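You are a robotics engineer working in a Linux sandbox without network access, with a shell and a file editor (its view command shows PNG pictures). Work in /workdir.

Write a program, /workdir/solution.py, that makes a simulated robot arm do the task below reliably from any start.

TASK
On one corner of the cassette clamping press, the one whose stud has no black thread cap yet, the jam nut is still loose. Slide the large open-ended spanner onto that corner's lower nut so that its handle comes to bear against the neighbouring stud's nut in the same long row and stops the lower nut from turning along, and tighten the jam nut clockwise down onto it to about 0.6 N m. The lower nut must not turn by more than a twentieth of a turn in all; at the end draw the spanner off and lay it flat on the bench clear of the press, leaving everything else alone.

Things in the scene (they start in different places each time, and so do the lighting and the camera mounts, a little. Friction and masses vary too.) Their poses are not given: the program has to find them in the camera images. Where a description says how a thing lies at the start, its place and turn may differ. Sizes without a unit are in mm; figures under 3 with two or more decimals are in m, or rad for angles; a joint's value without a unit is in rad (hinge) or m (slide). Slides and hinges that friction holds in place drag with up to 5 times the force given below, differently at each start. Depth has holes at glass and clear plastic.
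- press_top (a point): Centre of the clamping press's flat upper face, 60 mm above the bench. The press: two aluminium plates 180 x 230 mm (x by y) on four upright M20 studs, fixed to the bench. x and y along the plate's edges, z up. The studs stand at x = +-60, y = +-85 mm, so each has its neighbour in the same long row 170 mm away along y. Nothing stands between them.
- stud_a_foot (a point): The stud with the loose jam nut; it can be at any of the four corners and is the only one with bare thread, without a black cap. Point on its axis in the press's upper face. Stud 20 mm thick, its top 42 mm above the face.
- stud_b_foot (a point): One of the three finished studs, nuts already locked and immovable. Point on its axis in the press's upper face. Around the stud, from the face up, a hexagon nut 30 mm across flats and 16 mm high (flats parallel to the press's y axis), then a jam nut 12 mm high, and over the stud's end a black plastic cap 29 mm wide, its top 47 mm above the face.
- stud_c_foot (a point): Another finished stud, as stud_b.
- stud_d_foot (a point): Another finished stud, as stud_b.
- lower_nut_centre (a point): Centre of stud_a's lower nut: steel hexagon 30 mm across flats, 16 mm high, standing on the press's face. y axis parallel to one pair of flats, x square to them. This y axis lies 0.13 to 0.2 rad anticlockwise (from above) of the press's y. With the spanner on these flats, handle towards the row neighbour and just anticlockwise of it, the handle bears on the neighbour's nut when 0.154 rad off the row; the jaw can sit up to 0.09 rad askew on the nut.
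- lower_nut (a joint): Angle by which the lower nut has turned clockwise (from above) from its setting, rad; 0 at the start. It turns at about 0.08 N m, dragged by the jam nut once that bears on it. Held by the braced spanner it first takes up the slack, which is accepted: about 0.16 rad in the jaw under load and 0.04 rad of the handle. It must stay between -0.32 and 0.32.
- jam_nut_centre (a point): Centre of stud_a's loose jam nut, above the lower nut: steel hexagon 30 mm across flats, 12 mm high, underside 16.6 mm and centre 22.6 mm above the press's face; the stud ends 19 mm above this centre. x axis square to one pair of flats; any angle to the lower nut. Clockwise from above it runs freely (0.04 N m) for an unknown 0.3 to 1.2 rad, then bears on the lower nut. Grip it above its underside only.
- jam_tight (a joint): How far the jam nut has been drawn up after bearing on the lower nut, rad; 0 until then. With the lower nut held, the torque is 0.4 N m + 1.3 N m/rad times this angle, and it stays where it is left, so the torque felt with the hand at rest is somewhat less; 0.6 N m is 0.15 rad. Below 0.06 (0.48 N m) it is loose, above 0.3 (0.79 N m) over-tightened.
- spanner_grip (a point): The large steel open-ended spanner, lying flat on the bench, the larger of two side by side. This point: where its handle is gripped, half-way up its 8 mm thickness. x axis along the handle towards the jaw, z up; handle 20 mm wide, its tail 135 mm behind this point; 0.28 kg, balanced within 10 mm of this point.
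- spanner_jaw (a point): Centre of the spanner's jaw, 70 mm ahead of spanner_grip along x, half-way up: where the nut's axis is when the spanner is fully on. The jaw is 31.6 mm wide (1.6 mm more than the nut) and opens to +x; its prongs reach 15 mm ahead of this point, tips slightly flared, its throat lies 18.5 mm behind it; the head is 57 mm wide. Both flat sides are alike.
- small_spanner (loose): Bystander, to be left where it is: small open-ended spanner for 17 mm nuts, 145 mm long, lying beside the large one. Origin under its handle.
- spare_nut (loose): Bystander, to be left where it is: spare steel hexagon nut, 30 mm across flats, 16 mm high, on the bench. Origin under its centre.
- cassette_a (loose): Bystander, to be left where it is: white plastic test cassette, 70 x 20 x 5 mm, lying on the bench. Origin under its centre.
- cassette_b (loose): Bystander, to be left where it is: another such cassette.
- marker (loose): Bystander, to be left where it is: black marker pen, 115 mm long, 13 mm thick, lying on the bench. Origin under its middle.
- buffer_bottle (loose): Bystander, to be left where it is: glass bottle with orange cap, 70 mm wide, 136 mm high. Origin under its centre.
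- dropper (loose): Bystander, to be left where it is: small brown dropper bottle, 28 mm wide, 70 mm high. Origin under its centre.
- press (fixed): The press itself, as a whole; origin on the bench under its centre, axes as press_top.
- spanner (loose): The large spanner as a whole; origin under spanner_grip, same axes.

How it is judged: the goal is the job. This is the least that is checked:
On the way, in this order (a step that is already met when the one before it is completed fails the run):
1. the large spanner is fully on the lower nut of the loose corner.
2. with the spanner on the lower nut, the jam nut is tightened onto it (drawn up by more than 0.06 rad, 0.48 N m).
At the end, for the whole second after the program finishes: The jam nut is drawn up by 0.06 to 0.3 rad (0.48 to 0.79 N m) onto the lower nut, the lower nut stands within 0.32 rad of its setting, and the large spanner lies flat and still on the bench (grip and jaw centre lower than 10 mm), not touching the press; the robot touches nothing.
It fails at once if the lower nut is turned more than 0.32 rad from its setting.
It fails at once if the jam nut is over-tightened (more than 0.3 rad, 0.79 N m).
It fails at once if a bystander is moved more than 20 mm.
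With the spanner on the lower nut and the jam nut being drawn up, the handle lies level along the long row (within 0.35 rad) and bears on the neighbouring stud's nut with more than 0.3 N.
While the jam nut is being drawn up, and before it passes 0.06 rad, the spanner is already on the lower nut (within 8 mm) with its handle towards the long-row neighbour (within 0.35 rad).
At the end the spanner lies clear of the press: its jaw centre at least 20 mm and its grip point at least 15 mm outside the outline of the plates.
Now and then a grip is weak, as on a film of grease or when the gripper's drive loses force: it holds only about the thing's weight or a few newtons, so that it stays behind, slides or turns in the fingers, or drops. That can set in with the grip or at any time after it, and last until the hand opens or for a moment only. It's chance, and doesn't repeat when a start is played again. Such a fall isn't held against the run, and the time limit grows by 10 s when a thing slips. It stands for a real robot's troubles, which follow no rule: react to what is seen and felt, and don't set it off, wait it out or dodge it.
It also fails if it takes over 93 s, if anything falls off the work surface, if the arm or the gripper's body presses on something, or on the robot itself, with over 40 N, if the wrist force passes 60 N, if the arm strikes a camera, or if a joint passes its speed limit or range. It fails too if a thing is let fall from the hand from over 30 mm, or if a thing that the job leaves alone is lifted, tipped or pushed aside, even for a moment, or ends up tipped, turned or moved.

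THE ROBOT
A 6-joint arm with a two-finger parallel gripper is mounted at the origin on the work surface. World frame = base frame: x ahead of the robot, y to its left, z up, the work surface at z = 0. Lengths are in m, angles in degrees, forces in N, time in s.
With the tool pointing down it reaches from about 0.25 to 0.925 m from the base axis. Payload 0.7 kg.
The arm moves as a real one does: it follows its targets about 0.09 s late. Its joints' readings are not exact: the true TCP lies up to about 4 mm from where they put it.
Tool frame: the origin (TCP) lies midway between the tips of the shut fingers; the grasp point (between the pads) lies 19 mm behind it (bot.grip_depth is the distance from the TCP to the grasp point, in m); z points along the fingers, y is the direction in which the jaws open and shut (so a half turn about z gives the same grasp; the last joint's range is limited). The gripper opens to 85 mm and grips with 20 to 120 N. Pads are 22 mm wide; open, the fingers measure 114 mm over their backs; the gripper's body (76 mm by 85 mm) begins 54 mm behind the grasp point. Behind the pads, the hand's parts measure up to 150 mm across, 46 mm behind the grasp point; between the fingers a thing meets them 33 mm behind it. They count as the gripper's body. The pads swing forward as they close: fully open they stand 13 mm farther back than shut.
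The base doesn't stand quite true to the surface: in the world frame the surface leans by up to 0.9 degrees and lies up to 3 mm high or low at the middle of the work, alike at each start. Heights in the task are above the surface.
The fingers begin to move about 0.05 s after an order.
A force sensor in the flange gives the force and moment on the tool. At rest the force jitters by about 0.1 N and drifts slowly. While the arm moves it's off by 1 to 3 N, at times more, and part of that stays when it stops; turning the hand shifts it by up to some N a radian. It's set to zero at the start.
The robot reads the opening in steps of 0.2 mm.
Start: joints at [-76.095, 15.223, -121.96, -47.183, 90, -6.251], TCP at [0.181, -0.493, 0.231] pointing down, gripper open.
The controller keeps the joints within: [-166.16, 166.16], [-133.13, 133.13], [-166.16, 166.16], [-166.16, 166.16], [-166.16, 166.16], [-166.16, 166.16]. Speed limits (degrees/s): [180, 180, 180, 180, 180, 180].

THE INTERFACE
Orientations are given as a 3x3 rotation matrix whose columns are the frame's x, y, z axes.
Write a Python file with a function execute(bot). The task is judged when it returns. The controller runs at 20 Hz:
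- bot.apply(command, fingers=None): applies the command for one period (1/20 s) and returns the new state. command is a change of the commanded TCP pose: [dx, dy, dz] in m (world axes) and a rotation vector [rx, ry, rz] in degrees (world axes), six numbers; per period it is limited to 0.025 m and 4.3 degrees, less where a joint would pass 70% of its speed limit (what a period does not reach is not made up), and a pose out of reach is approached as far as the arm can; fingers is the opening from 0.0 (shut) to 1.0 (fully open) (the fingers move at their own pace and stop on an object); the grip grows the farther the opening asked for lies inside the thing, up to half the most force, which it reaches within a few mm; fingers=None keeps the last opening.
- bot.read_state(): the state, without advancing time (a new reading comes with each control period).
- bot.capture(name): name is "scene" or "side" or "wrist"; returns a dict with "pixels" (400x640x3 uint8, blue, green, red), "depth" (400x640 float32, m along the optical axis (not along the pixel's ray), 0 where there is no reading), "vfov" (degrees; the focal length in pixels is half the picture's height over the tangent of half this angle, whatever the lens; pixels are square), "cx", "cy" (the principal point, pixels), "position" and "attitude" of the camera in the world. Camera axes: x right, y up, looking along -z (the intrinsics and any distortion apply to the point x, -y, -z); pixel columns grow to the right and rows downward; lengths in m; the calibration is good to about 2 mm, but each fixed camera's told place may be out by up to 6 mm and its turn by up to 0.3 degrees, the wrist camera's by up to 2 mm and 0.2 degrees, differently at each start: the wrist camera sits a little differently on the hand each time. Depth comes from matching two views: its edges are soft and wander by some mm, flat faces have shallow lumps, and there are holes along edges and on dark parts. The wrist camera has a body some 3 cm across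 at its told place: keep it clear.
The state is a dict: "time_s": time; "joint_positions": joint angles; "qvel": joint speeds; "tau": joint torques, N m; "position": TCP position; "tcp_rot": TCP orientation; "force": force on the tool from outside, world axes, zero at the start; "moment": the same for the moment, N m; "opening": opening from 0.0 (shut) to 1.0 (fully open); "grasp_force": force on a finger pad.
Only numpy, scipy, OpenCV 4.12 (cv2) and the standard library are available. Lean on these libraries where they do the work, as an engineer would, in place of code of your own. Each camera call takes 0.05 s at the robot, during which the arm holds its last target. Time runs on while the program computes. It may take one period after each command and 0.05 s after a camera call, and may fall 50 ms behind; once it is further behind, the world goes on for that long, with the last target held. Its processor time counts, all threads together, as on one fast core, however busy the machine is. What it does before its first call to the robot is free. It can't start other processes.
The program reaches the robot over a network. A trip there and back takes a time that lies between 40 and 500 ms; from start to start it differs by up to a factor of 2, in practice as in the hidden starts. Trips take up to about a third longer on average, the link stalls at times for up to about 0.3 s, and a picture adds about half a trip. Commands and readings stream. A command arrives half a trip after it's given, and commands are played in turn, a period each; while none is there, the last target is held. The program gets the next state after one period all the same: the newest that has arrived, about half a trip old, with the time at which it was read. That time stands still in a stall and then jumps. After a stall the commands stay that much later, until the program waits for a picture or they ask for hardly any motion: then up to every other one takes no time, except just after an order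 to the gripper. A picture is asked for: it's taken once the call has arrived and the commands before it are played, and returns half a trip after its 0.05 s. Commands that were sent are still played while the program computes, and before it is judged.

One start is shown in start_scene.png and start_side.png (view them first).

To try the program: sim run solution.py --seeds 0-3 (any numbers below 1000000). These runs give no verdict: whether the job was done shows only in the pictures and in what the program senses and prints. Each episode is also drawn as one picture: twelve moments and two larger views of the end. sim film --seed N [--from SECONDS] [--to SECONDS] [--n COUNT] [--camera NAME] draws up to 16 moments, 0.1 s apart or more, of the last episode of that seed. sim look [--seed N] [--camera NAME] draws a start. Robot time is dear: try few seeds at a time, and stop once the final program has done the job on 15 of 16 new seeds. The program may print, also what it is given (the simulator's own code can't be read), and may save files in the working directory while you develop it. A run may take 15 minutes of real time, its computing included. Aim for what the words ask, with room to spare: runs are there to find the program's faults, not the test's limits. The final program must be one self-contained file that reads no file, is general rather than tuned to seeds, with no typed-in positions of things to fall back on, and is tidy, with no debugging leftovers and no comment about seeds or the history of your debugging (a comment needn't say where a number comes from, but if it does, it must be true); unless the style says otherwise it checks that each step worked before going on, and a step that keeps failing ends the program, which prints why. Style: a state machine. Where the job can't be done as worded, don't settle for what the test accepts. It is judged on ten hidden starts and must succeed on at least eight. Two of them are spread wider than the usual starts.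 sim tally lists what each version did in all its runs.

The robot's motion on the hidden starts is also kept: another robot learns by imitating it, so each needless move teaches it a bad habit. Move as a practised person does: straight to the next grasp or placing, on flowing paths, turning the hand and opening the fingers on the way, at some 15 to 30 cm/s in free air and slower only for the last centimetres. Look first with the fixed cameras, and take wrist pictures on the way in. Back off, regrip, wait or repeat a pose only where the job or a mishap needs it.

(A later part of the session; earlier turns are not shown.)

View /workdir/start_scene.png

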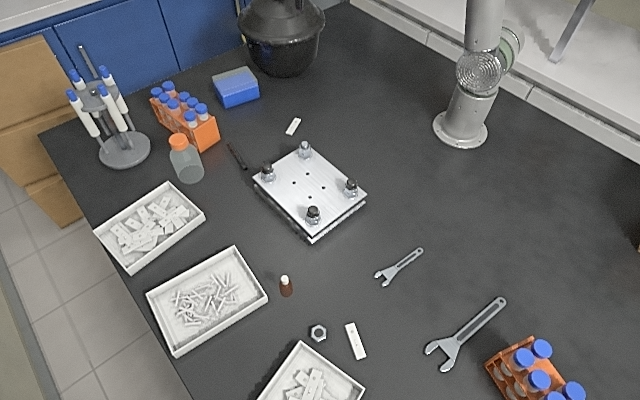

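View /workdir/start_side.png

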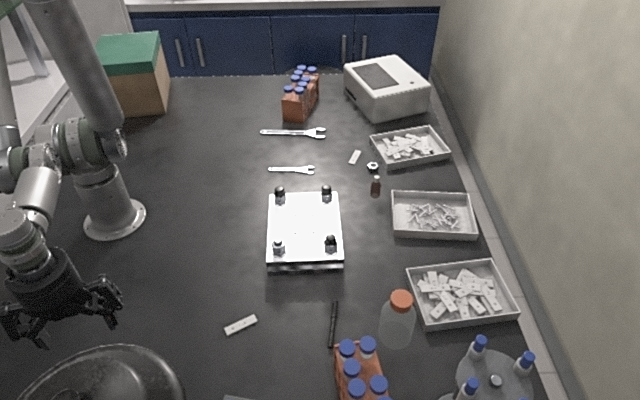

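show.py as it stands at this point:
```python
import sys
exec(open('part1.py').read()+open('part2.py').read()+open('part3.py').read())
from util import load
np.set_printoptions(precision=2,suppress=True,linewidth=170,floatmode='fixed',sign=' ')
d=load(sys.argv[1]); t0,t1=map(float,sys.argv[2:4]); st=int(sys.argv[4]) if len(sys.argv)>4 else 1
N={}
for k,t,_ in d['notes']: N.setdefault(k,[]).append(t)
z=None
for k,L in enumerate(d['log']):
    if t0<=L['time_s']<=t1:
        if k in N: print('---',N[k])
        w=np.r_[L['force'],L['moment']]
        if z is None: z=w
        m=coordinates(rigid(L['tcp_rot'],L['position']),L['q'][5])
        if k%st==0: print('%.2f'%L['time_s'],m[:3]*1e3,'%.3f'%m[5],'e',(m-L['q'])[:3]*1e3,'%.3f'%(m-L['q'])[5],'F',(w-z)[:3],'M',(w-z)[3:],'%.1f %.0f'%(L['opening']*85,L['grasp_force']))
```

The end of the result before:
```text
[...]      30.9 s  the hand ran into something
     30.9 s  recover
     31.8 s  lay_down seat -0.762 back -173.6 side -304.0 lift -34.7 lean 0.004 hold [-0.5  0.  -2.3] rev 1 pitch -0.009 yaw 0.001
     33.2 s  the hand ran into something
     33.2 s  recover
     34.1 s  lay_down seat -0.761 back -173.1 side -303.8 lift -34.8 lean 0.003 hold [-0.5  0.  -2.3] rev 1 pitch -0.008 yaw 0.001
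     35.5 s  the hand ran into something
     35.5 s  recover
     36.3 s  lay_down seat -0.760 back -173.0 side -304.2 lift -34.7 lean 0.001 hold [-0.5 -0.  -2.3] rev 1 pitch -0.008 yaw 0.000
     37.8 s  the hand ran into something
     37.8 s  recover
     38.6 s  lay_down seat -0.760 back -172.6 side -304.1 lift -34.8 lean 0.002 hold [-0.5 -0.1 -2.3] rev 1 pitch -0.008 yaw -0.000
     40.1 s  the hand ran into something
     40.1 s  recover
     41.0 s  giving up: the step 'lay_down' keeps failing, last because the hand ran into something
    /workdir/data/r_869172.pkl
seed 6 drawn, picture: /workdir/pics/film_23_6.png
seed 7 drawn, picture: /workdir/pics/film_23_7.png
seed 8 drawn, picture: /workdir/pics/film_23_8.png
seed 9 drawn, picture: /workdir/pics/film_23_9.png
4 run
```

```bash
cd /workdir; python3 show.py data/r_855992.pkl 21.6 25.8 1; python3 show.py data/r_855992.pkl 10.5 12.0 2;  python3 show.py data/r_895050.pkl 24.3 25.3 1; python3 show.py data/r_869172.pkl 14.3 17.9 2
```

```text
21.63 [ 464.82   51.01   80.42] -0.836 e [-0.16  0.25  0.61] 0.001 F [ 0.00  0.00  0.00] M [ 0.00  0.00  0.00] 50.0 0
21.68 [ 464.88   51.01   80.35] -0.836 e [-0.09  0.25  0.54] 0.001 F [ 0.17 -0.14  0.71] M [ 0.00 -0.01  0.00] 50.0 0
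21.73 [ 464.94   51.01   80.17] -0.836 e [-0.04  0.25  0.36] 0.001 F [ 0.12 -0.28  0.02] M [ 0.01 -0.00  0.01] 50.0 0
21.78 [ 464.89   50.96   79.96] -0.836 e [-0.09  0.21  0.14] 0.001 F [ 0.41 -0.48  0.00] M [-0.00 -0.00 -0.00] 47.7 0
21.83 [ 464.87   50.93   79.91] -0.836 e [-0.11  0.17  0.10] 0.001 F [ 0.16 -0.14  0.49] M [-0.00 -0.01  0.00] 40.4 0
21.88 [ 464.87   50.90   79.91] -0.836 e [-0.11  0.15  0.10] 0.001 F [ 0.59 -0.17  0.28] M [-0.00 -0.01 -0.01] 33.1 0
21.93 [ 465.17   50.98   80.21] -0.836 e [ 0.20  0.23  0.40] 0.001 F [-4.12  3.53  8.60] M [ 0.63  0.74  0.04] 28.0 65
21.98 [ 465.19   50.98   80.20] -0.836 e [ 0.21  0.23  0.39] 0.001 F [-3.69  3.06  8.29] M [ 0.63  0.86  0.05] 28.0 65
22.03 [ 465.19   50.99   80.21] -0.836 e [ 0.21  0.23  0.40] 0.001 F [-4.10  3.38  8.33] M [ 0.61  0.88  0.04] 28.0 65
22.08 [ 465.19   50.99   80.21] -0.836 e [ 0.21  0.23  0.40] 0.001 F [-3.96  2.94  8.56] M [ 0.62  0.87  0.06] 28.0 65
22.13 [ 465.19   50.99   80.21] -0.836 e [ 0.22  0.23  0.27] 0.008 F [-3.93  3.04  8.39] M [ 0.62  0.88  0.04] 28.0 65
22.18 [ 465.19   50.99   80.21] -0.836 e [ 0.24  0.23  0.13] 0.023 F [-4.17  3.17  8.21] M [ 0.63  0.87  0.05] 28.0 65
22.23 [ 465.19   50.99   80.21] -0.843 e [ 0.25  0.23 -0.00] 0.038 F [-4.66  3.65  9.12] M [ 0.64  0.86  0.06] 28.0 65
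22.28 [ 465.19   50.99   80.21] -0.857 e [ 0.26  0.23 -0.13] 0.054 F [-4.04  1.79  9.01] M [ 0.64  0.86  0.06] 28.0 65
22.33 [ 465.20   50.99   80.21] -0.879 e [ 0.27  0.23 -0.27] 0.065 F [-3.85  2.54  9.29] M [ 0.63  0.82  0.06] 28.0 65
22.38 [ 465.20   51.00   80.21] -0.906 e [ 0.29  0.24 -0.42] 0.070 F [-4.39  2.74  8.45] M [ 0.67  0.80  0.05] 28.0 65
22.43 [ 465.20   51.00   80.21] -0.937 e [ 0.30  0.24 -0.57] 0.072 F [-2.84  2.82  9.28] M [ 0.70  0.75  0.06] 28.0 65
22.48 [ 465.21   51.00   80.21] -0.969 e [ 0.31  0.25 -0.72] 0.073 F [-3.15  1.97  8.54] M [ 0.71  0.71  0.04] 28.0 65
22.53 [ 465.21   51.01   80.22] -1.001 e [ 0.31  0.25 -0.86] 0.073 F [-3.96  3.09  8.22] M [ 0.74  0.71  0.05] 28.0 65
22.58 [ 465.21   51.01   80.21] -1.033 e [ 0.31  0.25 -1.01] 0.073 F [-2.70  3.64  8.57] M [ 0.79  0.61  0.06] 28.0 65
22.63 [ 465.20   51.01   80.20] -1.066 e [ 0.30  0.26 -1.15] 0.073 F [-0.70  3.76  9.13] M [ 0.80  0.45  0.06] 28.0 65
22.68 [ 465.19   51.02   80.19] -1.098 e [ 0.29  0.26 -1.29] 0.073 F [-0.73  2.96  9.00] M [ 0.83  0.31  0.06] 28.0 65
22.73 [ 465.19   51.02   80.19] -1.131 e [ 0.29  0.26 -1.44] 0.073 F [-0.22  2.65  9.62] M [ 0.82  0.19  0.03] 28.0 65
22.78 [ 465.18   51.03   80.18] -1.163 e [ 0.28  0.26 -1.59] 0.073 F [ 0.88  4.08  9.88] M [ 0.86  0.07  0.04] 28.0 65
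22.83 [ 465.15   51.03   80.23] -1.196 e [ 0.25  0.26 -1.70] 0.073 F [ 2.57  3.72  8.43] M [ 0.87 -0.28  0.04] 28.0 65
22.88 [ 465.10   51.03   80.28] -1.228 e [ 0.20  0.26 -1.82] 0.073 F [ 3.69  4.36  5.26] M [ 0.89 -0.76  0.03] 28.0 64
22.93 [ 465.06   51.03   80.32] -1.261 e [ 0.16  0.25 -1.93] 0.073 F [ 6.09  2.87  2.66] M [ 0.90 -1.16  0.03] 28.0 64
22.98 [ 465.02   51.04   80.36] -1.293 e [ 0.11  0.24 -1.97] 0.073 F [ 7.92  2.91  0.27] M [ 0.93 -1.59  0.04] 28.0 64
23.03 [ 464.98   51.04   80.39] -1.326 e [ 0.08  0.22 -1.93] 0.073 F [10.43  2.97 -2.59] M [ 0.93 -1.95  0.03] 28.0 64
23.08 [ 464.97   51.04   80.41] -1.358 e [-0.00  0.20 -1.92] 0.073 F [10.90  2.81 -2.76] M [ 0.93 -2.14  0.01] 28.0 64
23.13 [ 464.97   51.04   80.41] -1.391 e [-0.12  0.18 -1.92] 0.073 F [11.52  4.04 -2.48] M [ 0.97 -2.23  0.02] 28.0 64
23.18 [ 464.97   51.04   80.41] -1.423 e [-0.29  0.16 -1.92] 0.073 F [12.44  3.90 -2.16] M [ 0.95 -2.33  0.01] 28.0 64
23.23 [ 465.02   51.04   80.39] -1.456 e [-0.42  0.13 -1.93] 0.073 F [11.52  3.87 -1.48] M [ 0.96 -2.10  0.02] 28.0 64
23.28 [ 465.06   51.04   80.36] -1.489 e [-0.57  0.11 -1.97] 0.073 F [ 9.55  2.73 -0.81] M [ 0.95 -1.86  0.02] 28.0 64
23.33 [ 465.10   51.04   80.34] -1.521 e [-0.71  0.08 -1.99] 0.073 F [ 8.97  2.84  0.02] M [ 0.96 -1.66  0.02] 28.0 64
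23.38 [ 465.14   51.04   80.31] -1.554 e [-0.82  0.05 -2.02] 0.073 F [ 6.66  3.67  2.47] M [ 0.98 -1.41  0.01] 28.0 64
23.43 [ 465.19   51.04   80.28] -1.586 e [-0.88  0.03 -2.04] 0.073 F [ 6.93  3.31  4.36] M [ 0.97 -1.23  0.02] 28.0 64
23.48 [ 465.22   51.04   80.26] -1.619 e [-0.92 -0.00 -2.07] 0.073 F [ 6.50  3.00  5.08] M [ 0.96 -1.08  0.03] 28.0 65
23.53 [ 465.23   51.04   80.28] -1.651 e [-0.95 -0.03 -2.05] 0.073 F [ 6.24  4.01  3.85] M [ 0.97 -1.10  0.02] 28.0 64
23.58 [ 465.23   51.04   80.29] -1.684 e [-0.96 -0.06 -2.05] 0.073 F [ 6.65  2.83  4.51] M [ 0.96 -1.16  0.02] 28.0 64
23.63 [ 465.25   51.04   80.29] -1.716 e [-0.94 -0.09 -2.06] 0.073 F [ 6.27  2.36  4.48] M [ 0.95 -1.13  0.02] 28.0 64
23.68 [ 465.26   51.04   80.30] -1.749 e [-0.93 -0.12 -2.05] 0.073 F [ 6.67  2.10  3.53] M [ 0.95 -1.16  0.04] 28.0 64
23.73 [ 465.27   51.04   80.30] -1.782 e [-0.93 -0.15 -2.06] 0.072 F [ 6.83  3.12  3.84] M [ 0.94 -1.17  0.03] 28.0 64
23.78 [ 465.28   51.04   80.30] -1.814 e [-0.92 -0.18 -2.06] 0.072 F [ 6.40  2.33  2.73] M [ 0.92 -1.17  0.02] 28.0 64
23.83 [ 465.29   51.03   80.30] -1.847 e [-0.91 -0.21 -2.06] 0.072 F [ 5.68  2.55  3.44] M [ 0.91 -1.17  0.02] 28.0 64
23.88 [ 465.30   51.03   80.30] -1.879 e [-0.90 -0.23 -2.06] 0.072 F [ 5.94  2.29  3.30] M [ 0.90 -1.17  0.02] 28.0 64
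23.93 [ 465.31   51.03   80.30] -1.912 e [-0.88 -0.26 -2.06] 0.072 F [ 6.19  1.62  3.26] M [ 0.87 -1.19  0.20] 28.0 64
23.98 [ 465.32   51.08   80.30] -1.943 e [-0.88 -0.23 -2.05] 0.073 F [ 6.72  0.50  2.83] M [ 0.56 -1.21  0.29] 28.0 64
24.03 [ 465.33   51.09   80.31] -1.976 e [-0.87 -0.24 -2.05] 0.073 F [ 6.03 -1.70  2.65] M [ 0.41 -1.19  0.28] 28.0 64
24.08 [ 465.34   51.09   80.31] -2.008 e [-0.86 -0.24 -2.05] 0.073 F [ 7.36 -1.13  2.73] M [ 0.41 -1.23  0.30] 28.0 64
24.13 [ 465.35   51.09   80.31] -2.041 e [-0.85 -0.24 -2.05] 0.073 F [ 7.09 -2.01  2.44] M [ 0.37 -1.23  0.33] 28.0 64
24.18 [ 465.36   51.08   80.31] -2.073 e [-0.83 -0.24 -2.05] 0.073 F [ 7.77 -1.51  3.78] M [ 0.36 -1.28  0.40] 28.0 64
24.23 [ 465.37   51.08   80.31] -2.105 e [-0.82 -0.24 -2.05] 0.074 F [ 6.83 -1.61  3.15] M [ 0.33 -1.25  0.43] 28.0 64
24.28 [ 465.38   51.08   80.31] -2.138 e [-0.81 -0.25 -2.05] 0.074 F [ 7.67 -0.93  3.60] M [ 0.32 -1.26  0.47] 28.0 64
24.33 [ 465.39   51.08   80.31] -2.170 e [-0.80 -0.25 -2.05] 0.054 F [ 6.46 -1.84  3.46] M [ 0.29 -1.27  0.49] 28.0 64
24.38 [ 465.40   51.07   80.31] -2.197 e [-0.80 -0.25 -2.05] 0.040 F [ 6.98 -2.82  1.81] M [ 0.27 -1.29  0.51] 28.0 64
24.43 [ 465.40   51.07   80.31] -2.215 e [-0.79 -0.25 -2.04] 0.034 F [ 6.44 -3.06  2.80] M [ 0.25 -1.28  0.53] 28.0 64
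24.48 [ 465.41   51.07   80.31] -2.230 e [-0.79 -0.26 -2.05] 0.032 F [ 6.30 -2.62  2.63] M [ 0.22 -1.29  0.54] 28.0 64
24.53 [ 465.41   51.07   80.31] -2.243 e [-0.78 -0.26 -2.05] 0.031 F [ 6.92 -2.89  3.08] M [ 0.22 -1.30  0.56] 28.0 64
24.58 [ 465.42   51.07   80.31] -2.256 e [-0.78 -0.26 -2.04] 0.031 F [ 6.19 -1.69  1.98] M [ 0.24 -1.28  0.56] 28.0 64
24.63 [ 465.42   51.07   80.31] -2.268 e [-0.78 -0.26 -2.04] 0.031 F [ 5.78 -2.12  3.12] M [ 0.19 -1.28  0.58] 28.0 64
24.68 [ 465.42   51.07   80.31] -2.281 e [-0.77 -0.26 -2.04] 0.031 F [ 6.39 -2.87  2.91] M [ 0.18 -1.30  0.59] 28.0 64
24.73 [ 465.43   51.07   80.31] -2.293 e [-0.77 -0.26 -2.04] 0.031 F [ 6.72 -2.95  2.61] M [ 0.18 -1.31  0.61] 28.0 64
24.78 [ 465.43   51.06   80.31] -2.306 e [-0.77 -0.27 -2.04] 0.031 F [ 6.78 -2.57  3.12] M [ 0.15 -1.32  0.63] 28.0 64
24.83 [ 465.43   51.06   80.32] -2.318 e [-0.76 -0.27 -2.04] 0.031 F [ 6.82 -2.65  2.37] M [ 0.15 -1.33  0.64] 28.0 64
24.88 [ 465.44   51.06   80.31] -2.331 e [-0.76 -0.27 -2.04] 0.031 F [ 7.26 -2.67  2.74] M [ 0.17 -1.34  0.67] 28.0 64
24.93 [ 465.44   51.06   80.32] -2.343 e [-0.76 -0.27 -2.04] 0.031 F [ 8.05 -2.45  2.55] M [ 0.13 -1.34  0.67] 28.0 64
24.98 [ 465.44   51.06   80.32] -2.355 e [-0.75 -0.27 -2.04] 0.031 F [ 6.98 -2.82  2.77] M [ 0.13 -1.32  0.67] 28.0 64
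25.03 [ 465.45   51.06   80.32] -2.368 e [-0.75 -0.27 -2.04] 0.031 F [ 5.55 -3.42  1.70] M [ 0.12 -1.31  0.69] 28.0 64
25.08 [ 465.45   51.05   80.32] -2.380 e [-0.75 -0.27 -2.04] 0.031 F [ 6.48 -3.11  2.49] M [ 0.09 -1.32  0.70] 28.0 64
25.13 [ 465.45   51.05   80.32] -2.393 e [-0.74 -0.28 -2.04] 0.031 F [ 6.55 -2.54  2.41] M [ 0.10 -1.34  0.72] 28.0 64
25.18 [ 465.45   51.05   80.32] -2.405 e [-0.74 -0.28 -2.04] 0.031 F [ 6.55 -2.81  1.80] M [ 0.08 -1.35  0.73] 28.0 64
25.23 [ 465.46   51.05   80.32] -2.418 e [-0.74 -0.28 -2.04] 0.019 F [ 6.88 -3.16  2.84] M [ 0.07 -1.34  0.73] 28.0 64
25.28 [ 465.46   51.05   80.32] -2.427 e [-0.74 -0.28 -2.04] 0.010 F [ 6.92 -3.09  2.62] M [ 0.07 -1.35  0.75] 28.0 64
25.33 [ 465.46   51.05   80.32] -2.430 e [-0.74 -0.28 -2.04] 0.006 F [ 7.02 -2.66  2.65] M [ 0.06 -1.34  0.76] 28.0 64
25.38 [ 465.46   51.05   80.32] -2.432 e [-0.73 -0.28 -2.04] 0.005 F [ 7.36 -3.18  2.99] M [ 0.05 -1.35  0.77] 28.0 64
25.43 [ 465.46   51.05   80.32] -2.432 e [-0.74 -0.28 -2.04] 0.005 F [ 7.19 -3.31  3.21] M [ 0.05 -1.34  0.76] 28.0 64
25.48 [ 465.21   51.00   80.10] -2.433 e [-0.99 -0.33 -2.26] 0.003 F [ 5.55 -4.48  0.94] M [-0.21 -0.68  0.04] 30.5 1
25.53 [ 464.30   51.05   79.45] -2.435 e [-1.90 -0.28 -2.91] 0.002 F [-0.98 -3.96  1.06] M [-0.09  0.06 -0.02] 37.6 0
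25.58 [ 464.08   51.03   79.29] -2.435 e [-2.12 -0.29 -3.07] 0.001 F [ 0.06 -4.34  1.50] M [-0.12 -0.02 -0.01] 44.9 0
25.63 [ 464.07   51.04   79.51] -2.436 e [-2.13 -0.29 -2.85] 0.001 F [ 0.06 -4.40  0.54] M [-0.10 -0.00 -0.02] 49.8 0
25.68 [ 464.14   51.04   79.92] -2.436 e [-2.05 -0.29 -2.44] 0.001 F [ 0.90 -4.05  0.90] M [-0.09 -0.01 -0.02] 50.0 0
--- ['the jam nut is tightened to 0.79 N m', 'reach']
25.73 [ 464.24   51.04   80.35] -2.436 e [-1.95 -0.29 -2.00] 0.000 F [ 0.53 -4.71  0.68] M [-0.09 -0.02 -0.01] 50.0 0
25.78 [ 464.33   51.03   80.74] -2.436 e [-1.86 -0.29 -2.13] 0.000 F [-0.06 -3.86  0.14] M [-0.08  0.00 -0.02] 50.0 0
10.57 [490.98 -57.98  62.19] -1.350 e [ 0.89 -0.21  0.53] -0.001 F [-0.46  0.16 -0.02] M [ 0.00  0.03 -0.01] 38.1 0
10.68 [490.29 -57.82  62.05] -1.350 e [ 0.20 -0.04  0.39] -0.001 F [ 0.07  0.25  0.31] M [-0.02  0.01  0.00] 38.1 0
10.78 [490.10 -57.77  62.04] -1.350 e [ 0.01  0.01  0.38] -0.001 F [ 0.03 -0.27 -0.15] M [-0.02  0.01 -0.01] 35.5 0
10.88 [490.09 -57.77  62.04] -1.350 e [ 0.01  0.01  0.37] -0.001 F [ 0.08 -0.35 -0.30] M [-0.02  0.01 -0.01] 21.1 0
10.97 [490.43 -57.82  62.33] -1.350 e [ 0.35 -0.04  0.66] -0.001 F [-0.97  0.66  6.71] M [ 0.09  0.27 -0.00] 17.6 60
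--- ['bring']
11.07 [490.43 -57.82  62.33] -1.350 e [ 0.35 -0.04  0.66] -0.001 F [-0.69  0.76  6.48] M [ 0.08  0.28 -0.00] 17.6 60
11.18 [490.43 -57.83  62.31] -1.350 e [ 0.34 -0.05 -0.86] -0.001 F [ 1.10 -0.25  3.02] M [-0.10 -0.11  0.01] 17.6 60
11.28 [489.84 -57.68  62.11] -1.350 e [-0.25  0.10 -9.72] -0.001 F [ 1.71 -0.51  4.31] M [-0.06 -0.24 -0.02] 18.3 44
11.37 [486.77 -56.81  65.38] -1.349 e [ -3.44   0.90 -25.52] -0.001 F [ 3.78  1.42 -4.68] M [ 0.15 -0.75  0.16] 18.3 35
11.37 [486.77 -56.81  65.38] -1.349 e [ -4.26   0.34 -48.26] -0.012 F [ 3.78  1.42 -4.68] M [ 0.15 -0.75  0.16] 18.3 35
11.37 [486.77 -56.81  65.38] -1.349 e [ -5.71  -0.64 -63.48] -0.031 F [ 3.78  1.42 -4.68] M [ 0.15 -0.75  0.16] 18.3 35
11.68 [488.43 -56.93 101.08] -1.344 e [ -5.17  -1.52 -33.18] -0.041 F [ 0.19 -0.31 -0.45] M [-0.01  0.02 -0.01] 0.0 0
11.78 [487.17 -56.50 104.04] -1.339 e [ -6.79  -1.34 -31.04] -0.041 F [-0.79 -0.50 -4.51] M [-0.01  0.03  0.00] 0.0 0
11.88 [489.76 -55.89 120.86] -1.323 e [ -4.31  -0.79 -14.46] -0.026 F [-0.98  0.82 -1.10] M [-0.01  0.02 -0.00] 0.0 0
--- ['the spanner slipped', 'recover']
11.93 [491.39 -55.60 127.60] -1.314 e [-2.71 -0.52 -7.77] -0.018 F [ 0.80 -0.72  0.43] M [-0.02  0.03 -0.01] 0.0 0
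24.31 [ 359.91 -118.84   24.29] 1.907 e [ 4.06 -2.18 13.09] -0.001 F [ 0.00  0.00  0.00] M [ 0.00  0.00  0.00] 17.6 59
24.36 [ 359.26 -118.67   18.74] 1.907 e [ 3.37 -2.05 10.57] -0.001 F [-0.97  1.14 -0.60] M [ 0.01 -0.06 -0.01] 17.6 59
24.41 [ 358.53 -118.29   14.24] 1.907 e [ 2.63 -1.69  8.26] -0.000 F [-0.67  1.04  0.19] M [ 0.02 -0.04  0.01] 17.6 59
24.46 [ 357.87 -117.95   10.73] 1.907 e [ 1.94 -1.37  6.38] -0.000 F [ 1.01  0.23  0.39] M [ 0.01 -0.03  0.00] 17.6 59
24.51 [ 357.42 -117.72    8.17] 1.907 e [ 1.48 -1.16  5.13] -0.000 F [-0.36  0.87 -0.10] M [ 0.02 -0.04 -0.00] 17.6 59
24.56 [ 357.13 -117.57    6.29] 1.907 e [ 1.18 -1.02  4.43] -0.000 F [-0.41  0.48  0.57] M [ 0.01 -0.04  0.01] 17.6 59
24.61 [ 356.86 -117.43    4.79] 1.907 e [ 0.89 -0.89  3.98] -0.000 F [ 0.54  1.28  0.39] M [ 0.00 -0.05 -0.00] 17.6 59
24.66 [ 356.59 -117.29    3.49] 1.907 e [ 0.62 -0.76  3.54] -0.000 F [ 0.30  0.21  0.02] M [ 0.02 -0.04  0.01] 17.6 59
24.71 [ 356.29 -117.14    2.29] 1.907 e [ 0.31 -0.62  2.96] -0.000 F [ 0.10  0.22  0.06] M [ 0.01 -0.05  0.00] 17.6 59
24.76 [ 355.97 -116.97    1.20] 1.907 e [-0.01 -0.46  2.23] -0.000 F [-0.89  0.06  0.16] M [ 0.01 -0.05  0.00] 17.6 59
24.81 [ 356.27 -117.13    0.89] 1.907 e [ 0.28 -0.62  2.12] -0.000 F [-1.50  0.87 11.27] M [ 0.12  0.22 -0.01] 17.6 60
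24.86 [ 356.58 -117.29    0.87] 1.907 e [ 0.59 -0.78  2.15] -0.000 F [-2.56  1.24 17.48] M [ 0.25  0.52 -0.00] 17.6 61
24.91 [ 356.75 -117.37    0.86] 1.907 e [ 0.75 -0.86  2.16] -0.000 F [-2.85  1.91 18.63] M [ 0.28  0.56 -0.00] 17.6 61
24.96 [ 356.81 -117.40    0.86] 1.907 e [ 0.52 -0.50  1.08] -0.000 F [-2.44  2.18 18.38] M [ 0.26  0.58 -0.02] 17.6 61
25.01 [ 356.81 -117.41    0.86] 1.907 e [ 0.24 -0.12 -0.00] 0.000 F [-2.79  1.89 18.04] M [ 0.26  0.55 -0.01] 17.6 61
25.06 [ 356.81 -117.41    0.86] 1.907 e [ 0.23 -0.12 -0.00] 0.000 F [-2.49  2.10 18.07] M [ 0.26  0.56 -0.02] 17.6 61
--- ['the hand ran into something', 'recover']
25.11 [ 356.82 -117.41    0.86] 1.907 e [ 0.24 -0.12 -0.00] -0.000 F [-2.27  2.09 17.83] M [ 0.27  0.56 -0.01] 17.6 61
25.16 [ 356.82 -117.41    0.86] 1.908 e [ 0.24 -0.12 -0.00] 0.000 F [-2.60  2.04 17.93] M [ 0.26  0.56 -0.04] 17.6 61
25.21 [ 356.81 -117.41    0.86] 1.908 e [ 0.23 -0.12 -0.00] 0.000 F [-2.66  2.33 18.10] M [ 0.26  0.55 -0.04] 17.6 61
25.26 [ 356.82 -117.41    0.86] 1.908 e [ 0.24 -0.12 -0.00] 0.000 F [-2.36  2.11 18.26] M [ 0.26  0.56 -0.06] 17.6 61
14.38 [ 596.08 -173.18   78.55] 2.034 e [-0.41 -0.13  0.44] -0.002 F [-0.28 -0.70 -0.28] M [-0.01  0.00 -0.01] 50.0 0
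14.48 [ 595.90 -172.83   77.61] 2.034 e [-0.60  0.21 -0.50] -0.001 F [-0.52 -0.74  0.42] M [-0.01  0.02  0.00] 50.0 0
14.58 [ 595.88 -172.82   77.53] 2.035 e [-0.61  0.22 -0.58] -0.000 F [-0.72 -0.91  0.58] M [-0.03 -0.01 -0.00] 36.9 0
14.68 [ 596.12 -172.83   77.80] 2.035 e [-0.37  0.22 -0.31] 0.000 F [-5.27  1.83  8.57] M [ 0.50  0.79  0.04] 28.2 65
14.78 [ 596.12 -172.83   77.78] 2.035 e [-0.37  0.22 -0.33] 0.000 F [-4.94  1.73  9.19] M [ 0.45  0.80  0.03] 28.2 65
14.88 [ 596.12 -172.82   77.78] 2.035 e [-0.37  0.22 -0.49] 0.008 F [-4.86  1.75  9.02] M [ 0.45  0.82  0.02] 28.2 65
14.98 [ 596.13 -172.82   77.78] 2.022 e [-0.37  0.23 -0.80] 0.032 F [-4.70  2.44  8.94] M [ 0.45  0.78  0.05] 28.2 65
15.08 [ 596.13 -172.82   77.78] 1.980 e [-0.36  0.23 -1.11] 0.052 F [-4.55  4.18  7.29] M [ 0.47  0.68  0.05] 28.2 65
15.18 [ 596.15 -172.81   77.79] 1.919 e [-0.35  0.24 -1.38] 0.057 F [-3.59  2.70  9.01] M [ 0.48  0.55  0.04] 28.2 65
15.28 [ 596.16 -172.80   77.79] 1.855 e [-0.33  0.25 -1.69] 0.057 F [-2.21  3.28  6.96] M [ 0.53  0.39  0.04] 28.2 65
15.38 [ 596.18 -172.79   77.80] 1.790 e [-0.32  0.25 -1.96] 0.057 F [-2.54  2.77  6.59] M [ 0.52  0.24  0.04] 28.2 65
15.48 [ 596.19 -172.79   77.81] 1.725 e [-0.30  0.26 -2.19] 0.057 F [-1.44  2.83  7.63] M [ 0.52  0.09  0.06] 28.2 65
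15.58 [ 596.13 -172.76   77.68] 1.660 e [-0.36  0.29 -2.57] 0.057 F [ 2.43  2.94 -0.90] M [ 0.27 -0.65  0.04] 29.6 12
15.68 [ 596.15 -172.75   77.69] 1.595 e [-0.34  0.30 -2.58] 0.057 F [ 3.61  2.54 -1.78] M [ 0.20 -0.79  0.03] 29.6 12
15.78 [ 596.16 -172.75   77.70] 1.530 e [-0.33  0.30 -2.57] 0.057 F [ 3.30  2.57 -1.75] M [ 0.16 -0.93  0.02] 29.6 12
15.88 [ 596.18 -172.74   77.71] 1.465 e [-0.34  0.31 -2.56] 0.057 F [ 4.98  1.25 -2.71] M [ 0.08 -1.07  0.03] 29.6 12
15.98 [ 596.19 -172.74   77.72] 1.400 e [-0.39  0.30 -2.55] 0.057 F [ 6.34  2.58 -2.67] M [ 0.03 -1.21  0.04] 29.6 12
16.08 [ 596.20 -172.75   77.72] 1.335 e [-0.49  0.30 -2.55] 0.057 F [ 6.45  2.75 -2.97] M [-0.02 -1.35  0.04] 29.6 12
16.18 [ 596.21 -172.75   77.73] 1.270 e [-0.64  0.29 -2.54] 0.057 F [ 6.79  2.26 -3.36] M [-0.10 -1.48  0.03] 29.6 12
16.28 [ 596.23 -172.76   77.74] 1.205 e [-0.82  0.29 -2.53] 0.057 F [ 8.59  1.74 -3.50] M [-0.14 -1.63  0.04] 29.6 12
16.38 [ 596.25 -172.77   77.75] 1.139 e [-1.04  0.28 -2.52] 0.057 F [10.10  2.37 -3.81] M [-0.19 -1.67  0.04] 29.6 12
16.48 [ 596.33 -172.75   77.77] 1.074 e [-1.24  0.30 -2.50] 0.057 F [ 6.94  1.01 -5.62] M [-0.39 -1.36  0.04] 29.6 12
16.58 [ 596.38 -172.75   77.78] 1.009 e [-1.42  0.30 -2.49] 0.057 F [ 7.57  0.66 -6.86] M [-0.47 -1.21  0.15] 29.6 12
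16.68 [ 596.42 -172.77   77.79] 0.945 e [-1.53  0.28 -2.48] 0.057 F [ 6.60  0.44 -6.26] M [-0.49 -1.11  0.23] 29.6 12
16.78 [ 596.45 -172.79   77.79] 0.880 e [-1.63  0.26 -2.48] 0.057 F [ 5.40 -0.53 -5.73] M [-0.51 -1.08  0.25] 29.6 12
16.88 [ 596.48 -172.80   77.80] 0.815 e [-1.71  0.24 -2.47] 0.057 F [ 7.29 -0.49 -6.57] M [-0.54 -1.00  0.43] 29.6 13
16.98 [ 596.50 -172.82   77.80] 0.752 e [-1.78  0.22 -2.47] 0.039 F [ 6.42 -1.07 -7.89] M [-0.58 -0.98  0.50] 29.6 14
17.08 [ 596.64 -172.88   77.95] 0.714 e [-1.71  0.17 -2.32] 0.026 F [ 3.01  0.89 -0.57] M [-0.31 -0.26  0.55] 28.2 63
17.18 [ 596.69 -172.91   77.92] 0.686 e [-1.66  0.14 -2.35] 0.023 F [ 1.29  1.53  0.73] M [-0.23  0.04  0.58] 28.2 63
17.28 [ 596.76 -172.90   77.90] 0.659 e [-1.59  0.15 -2.38] 0.022 F [-0.87  0.57  1.86] M [-0.36  0.47  0.61] 28.2 64
17.38 [ 596.81 -172.90   77.89] 0.634 e [-1.54  0.15 -2.44] 0.021 F [-2.40  0.41  2.29] M [-0.40  0.78  0.65] 28.2 64
17.48 [ 596.85 -172.91   77.89] 0.616 e [-1.51  0.14 -2.45] 0.004 F [-3.57  1.25  3.86] M [-0.38  1.00  0.65] 28.2 64
17.58 [ 596.85 -172.91   77.89] 0.613 e [-1.50  0.13 -2.45] 0.001 F [-3.54  0.99  3.90] M [-0.39  1.02  0.67] 28.2 64
17.68 [ 597.60 -172.83   78.48] 0.611 e [-0.75  0.22 -1.86] -0.001 F [ 2.40  2.10  0.91] M [-0.05  0.01  0.05] 41.3 0
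17.78 [ 598.06 -172.85   79.23] 0.612 e [-0.30  0.20 -1.11] -0.001 F [ 1.86  2.21  1.48] M [-0.05  0.02  0.04] 50.0 0
--- ['the jam nut is tightened to 0.60 N m', 'reach']
17.88 [ 598.18 -172.90   79.71] 0.612 e [-0.17  0.15 -0.63] -0.001 F [ 1.62  2.59  0.47] M [-0.06  0.01  0.05] 50.0 0
```

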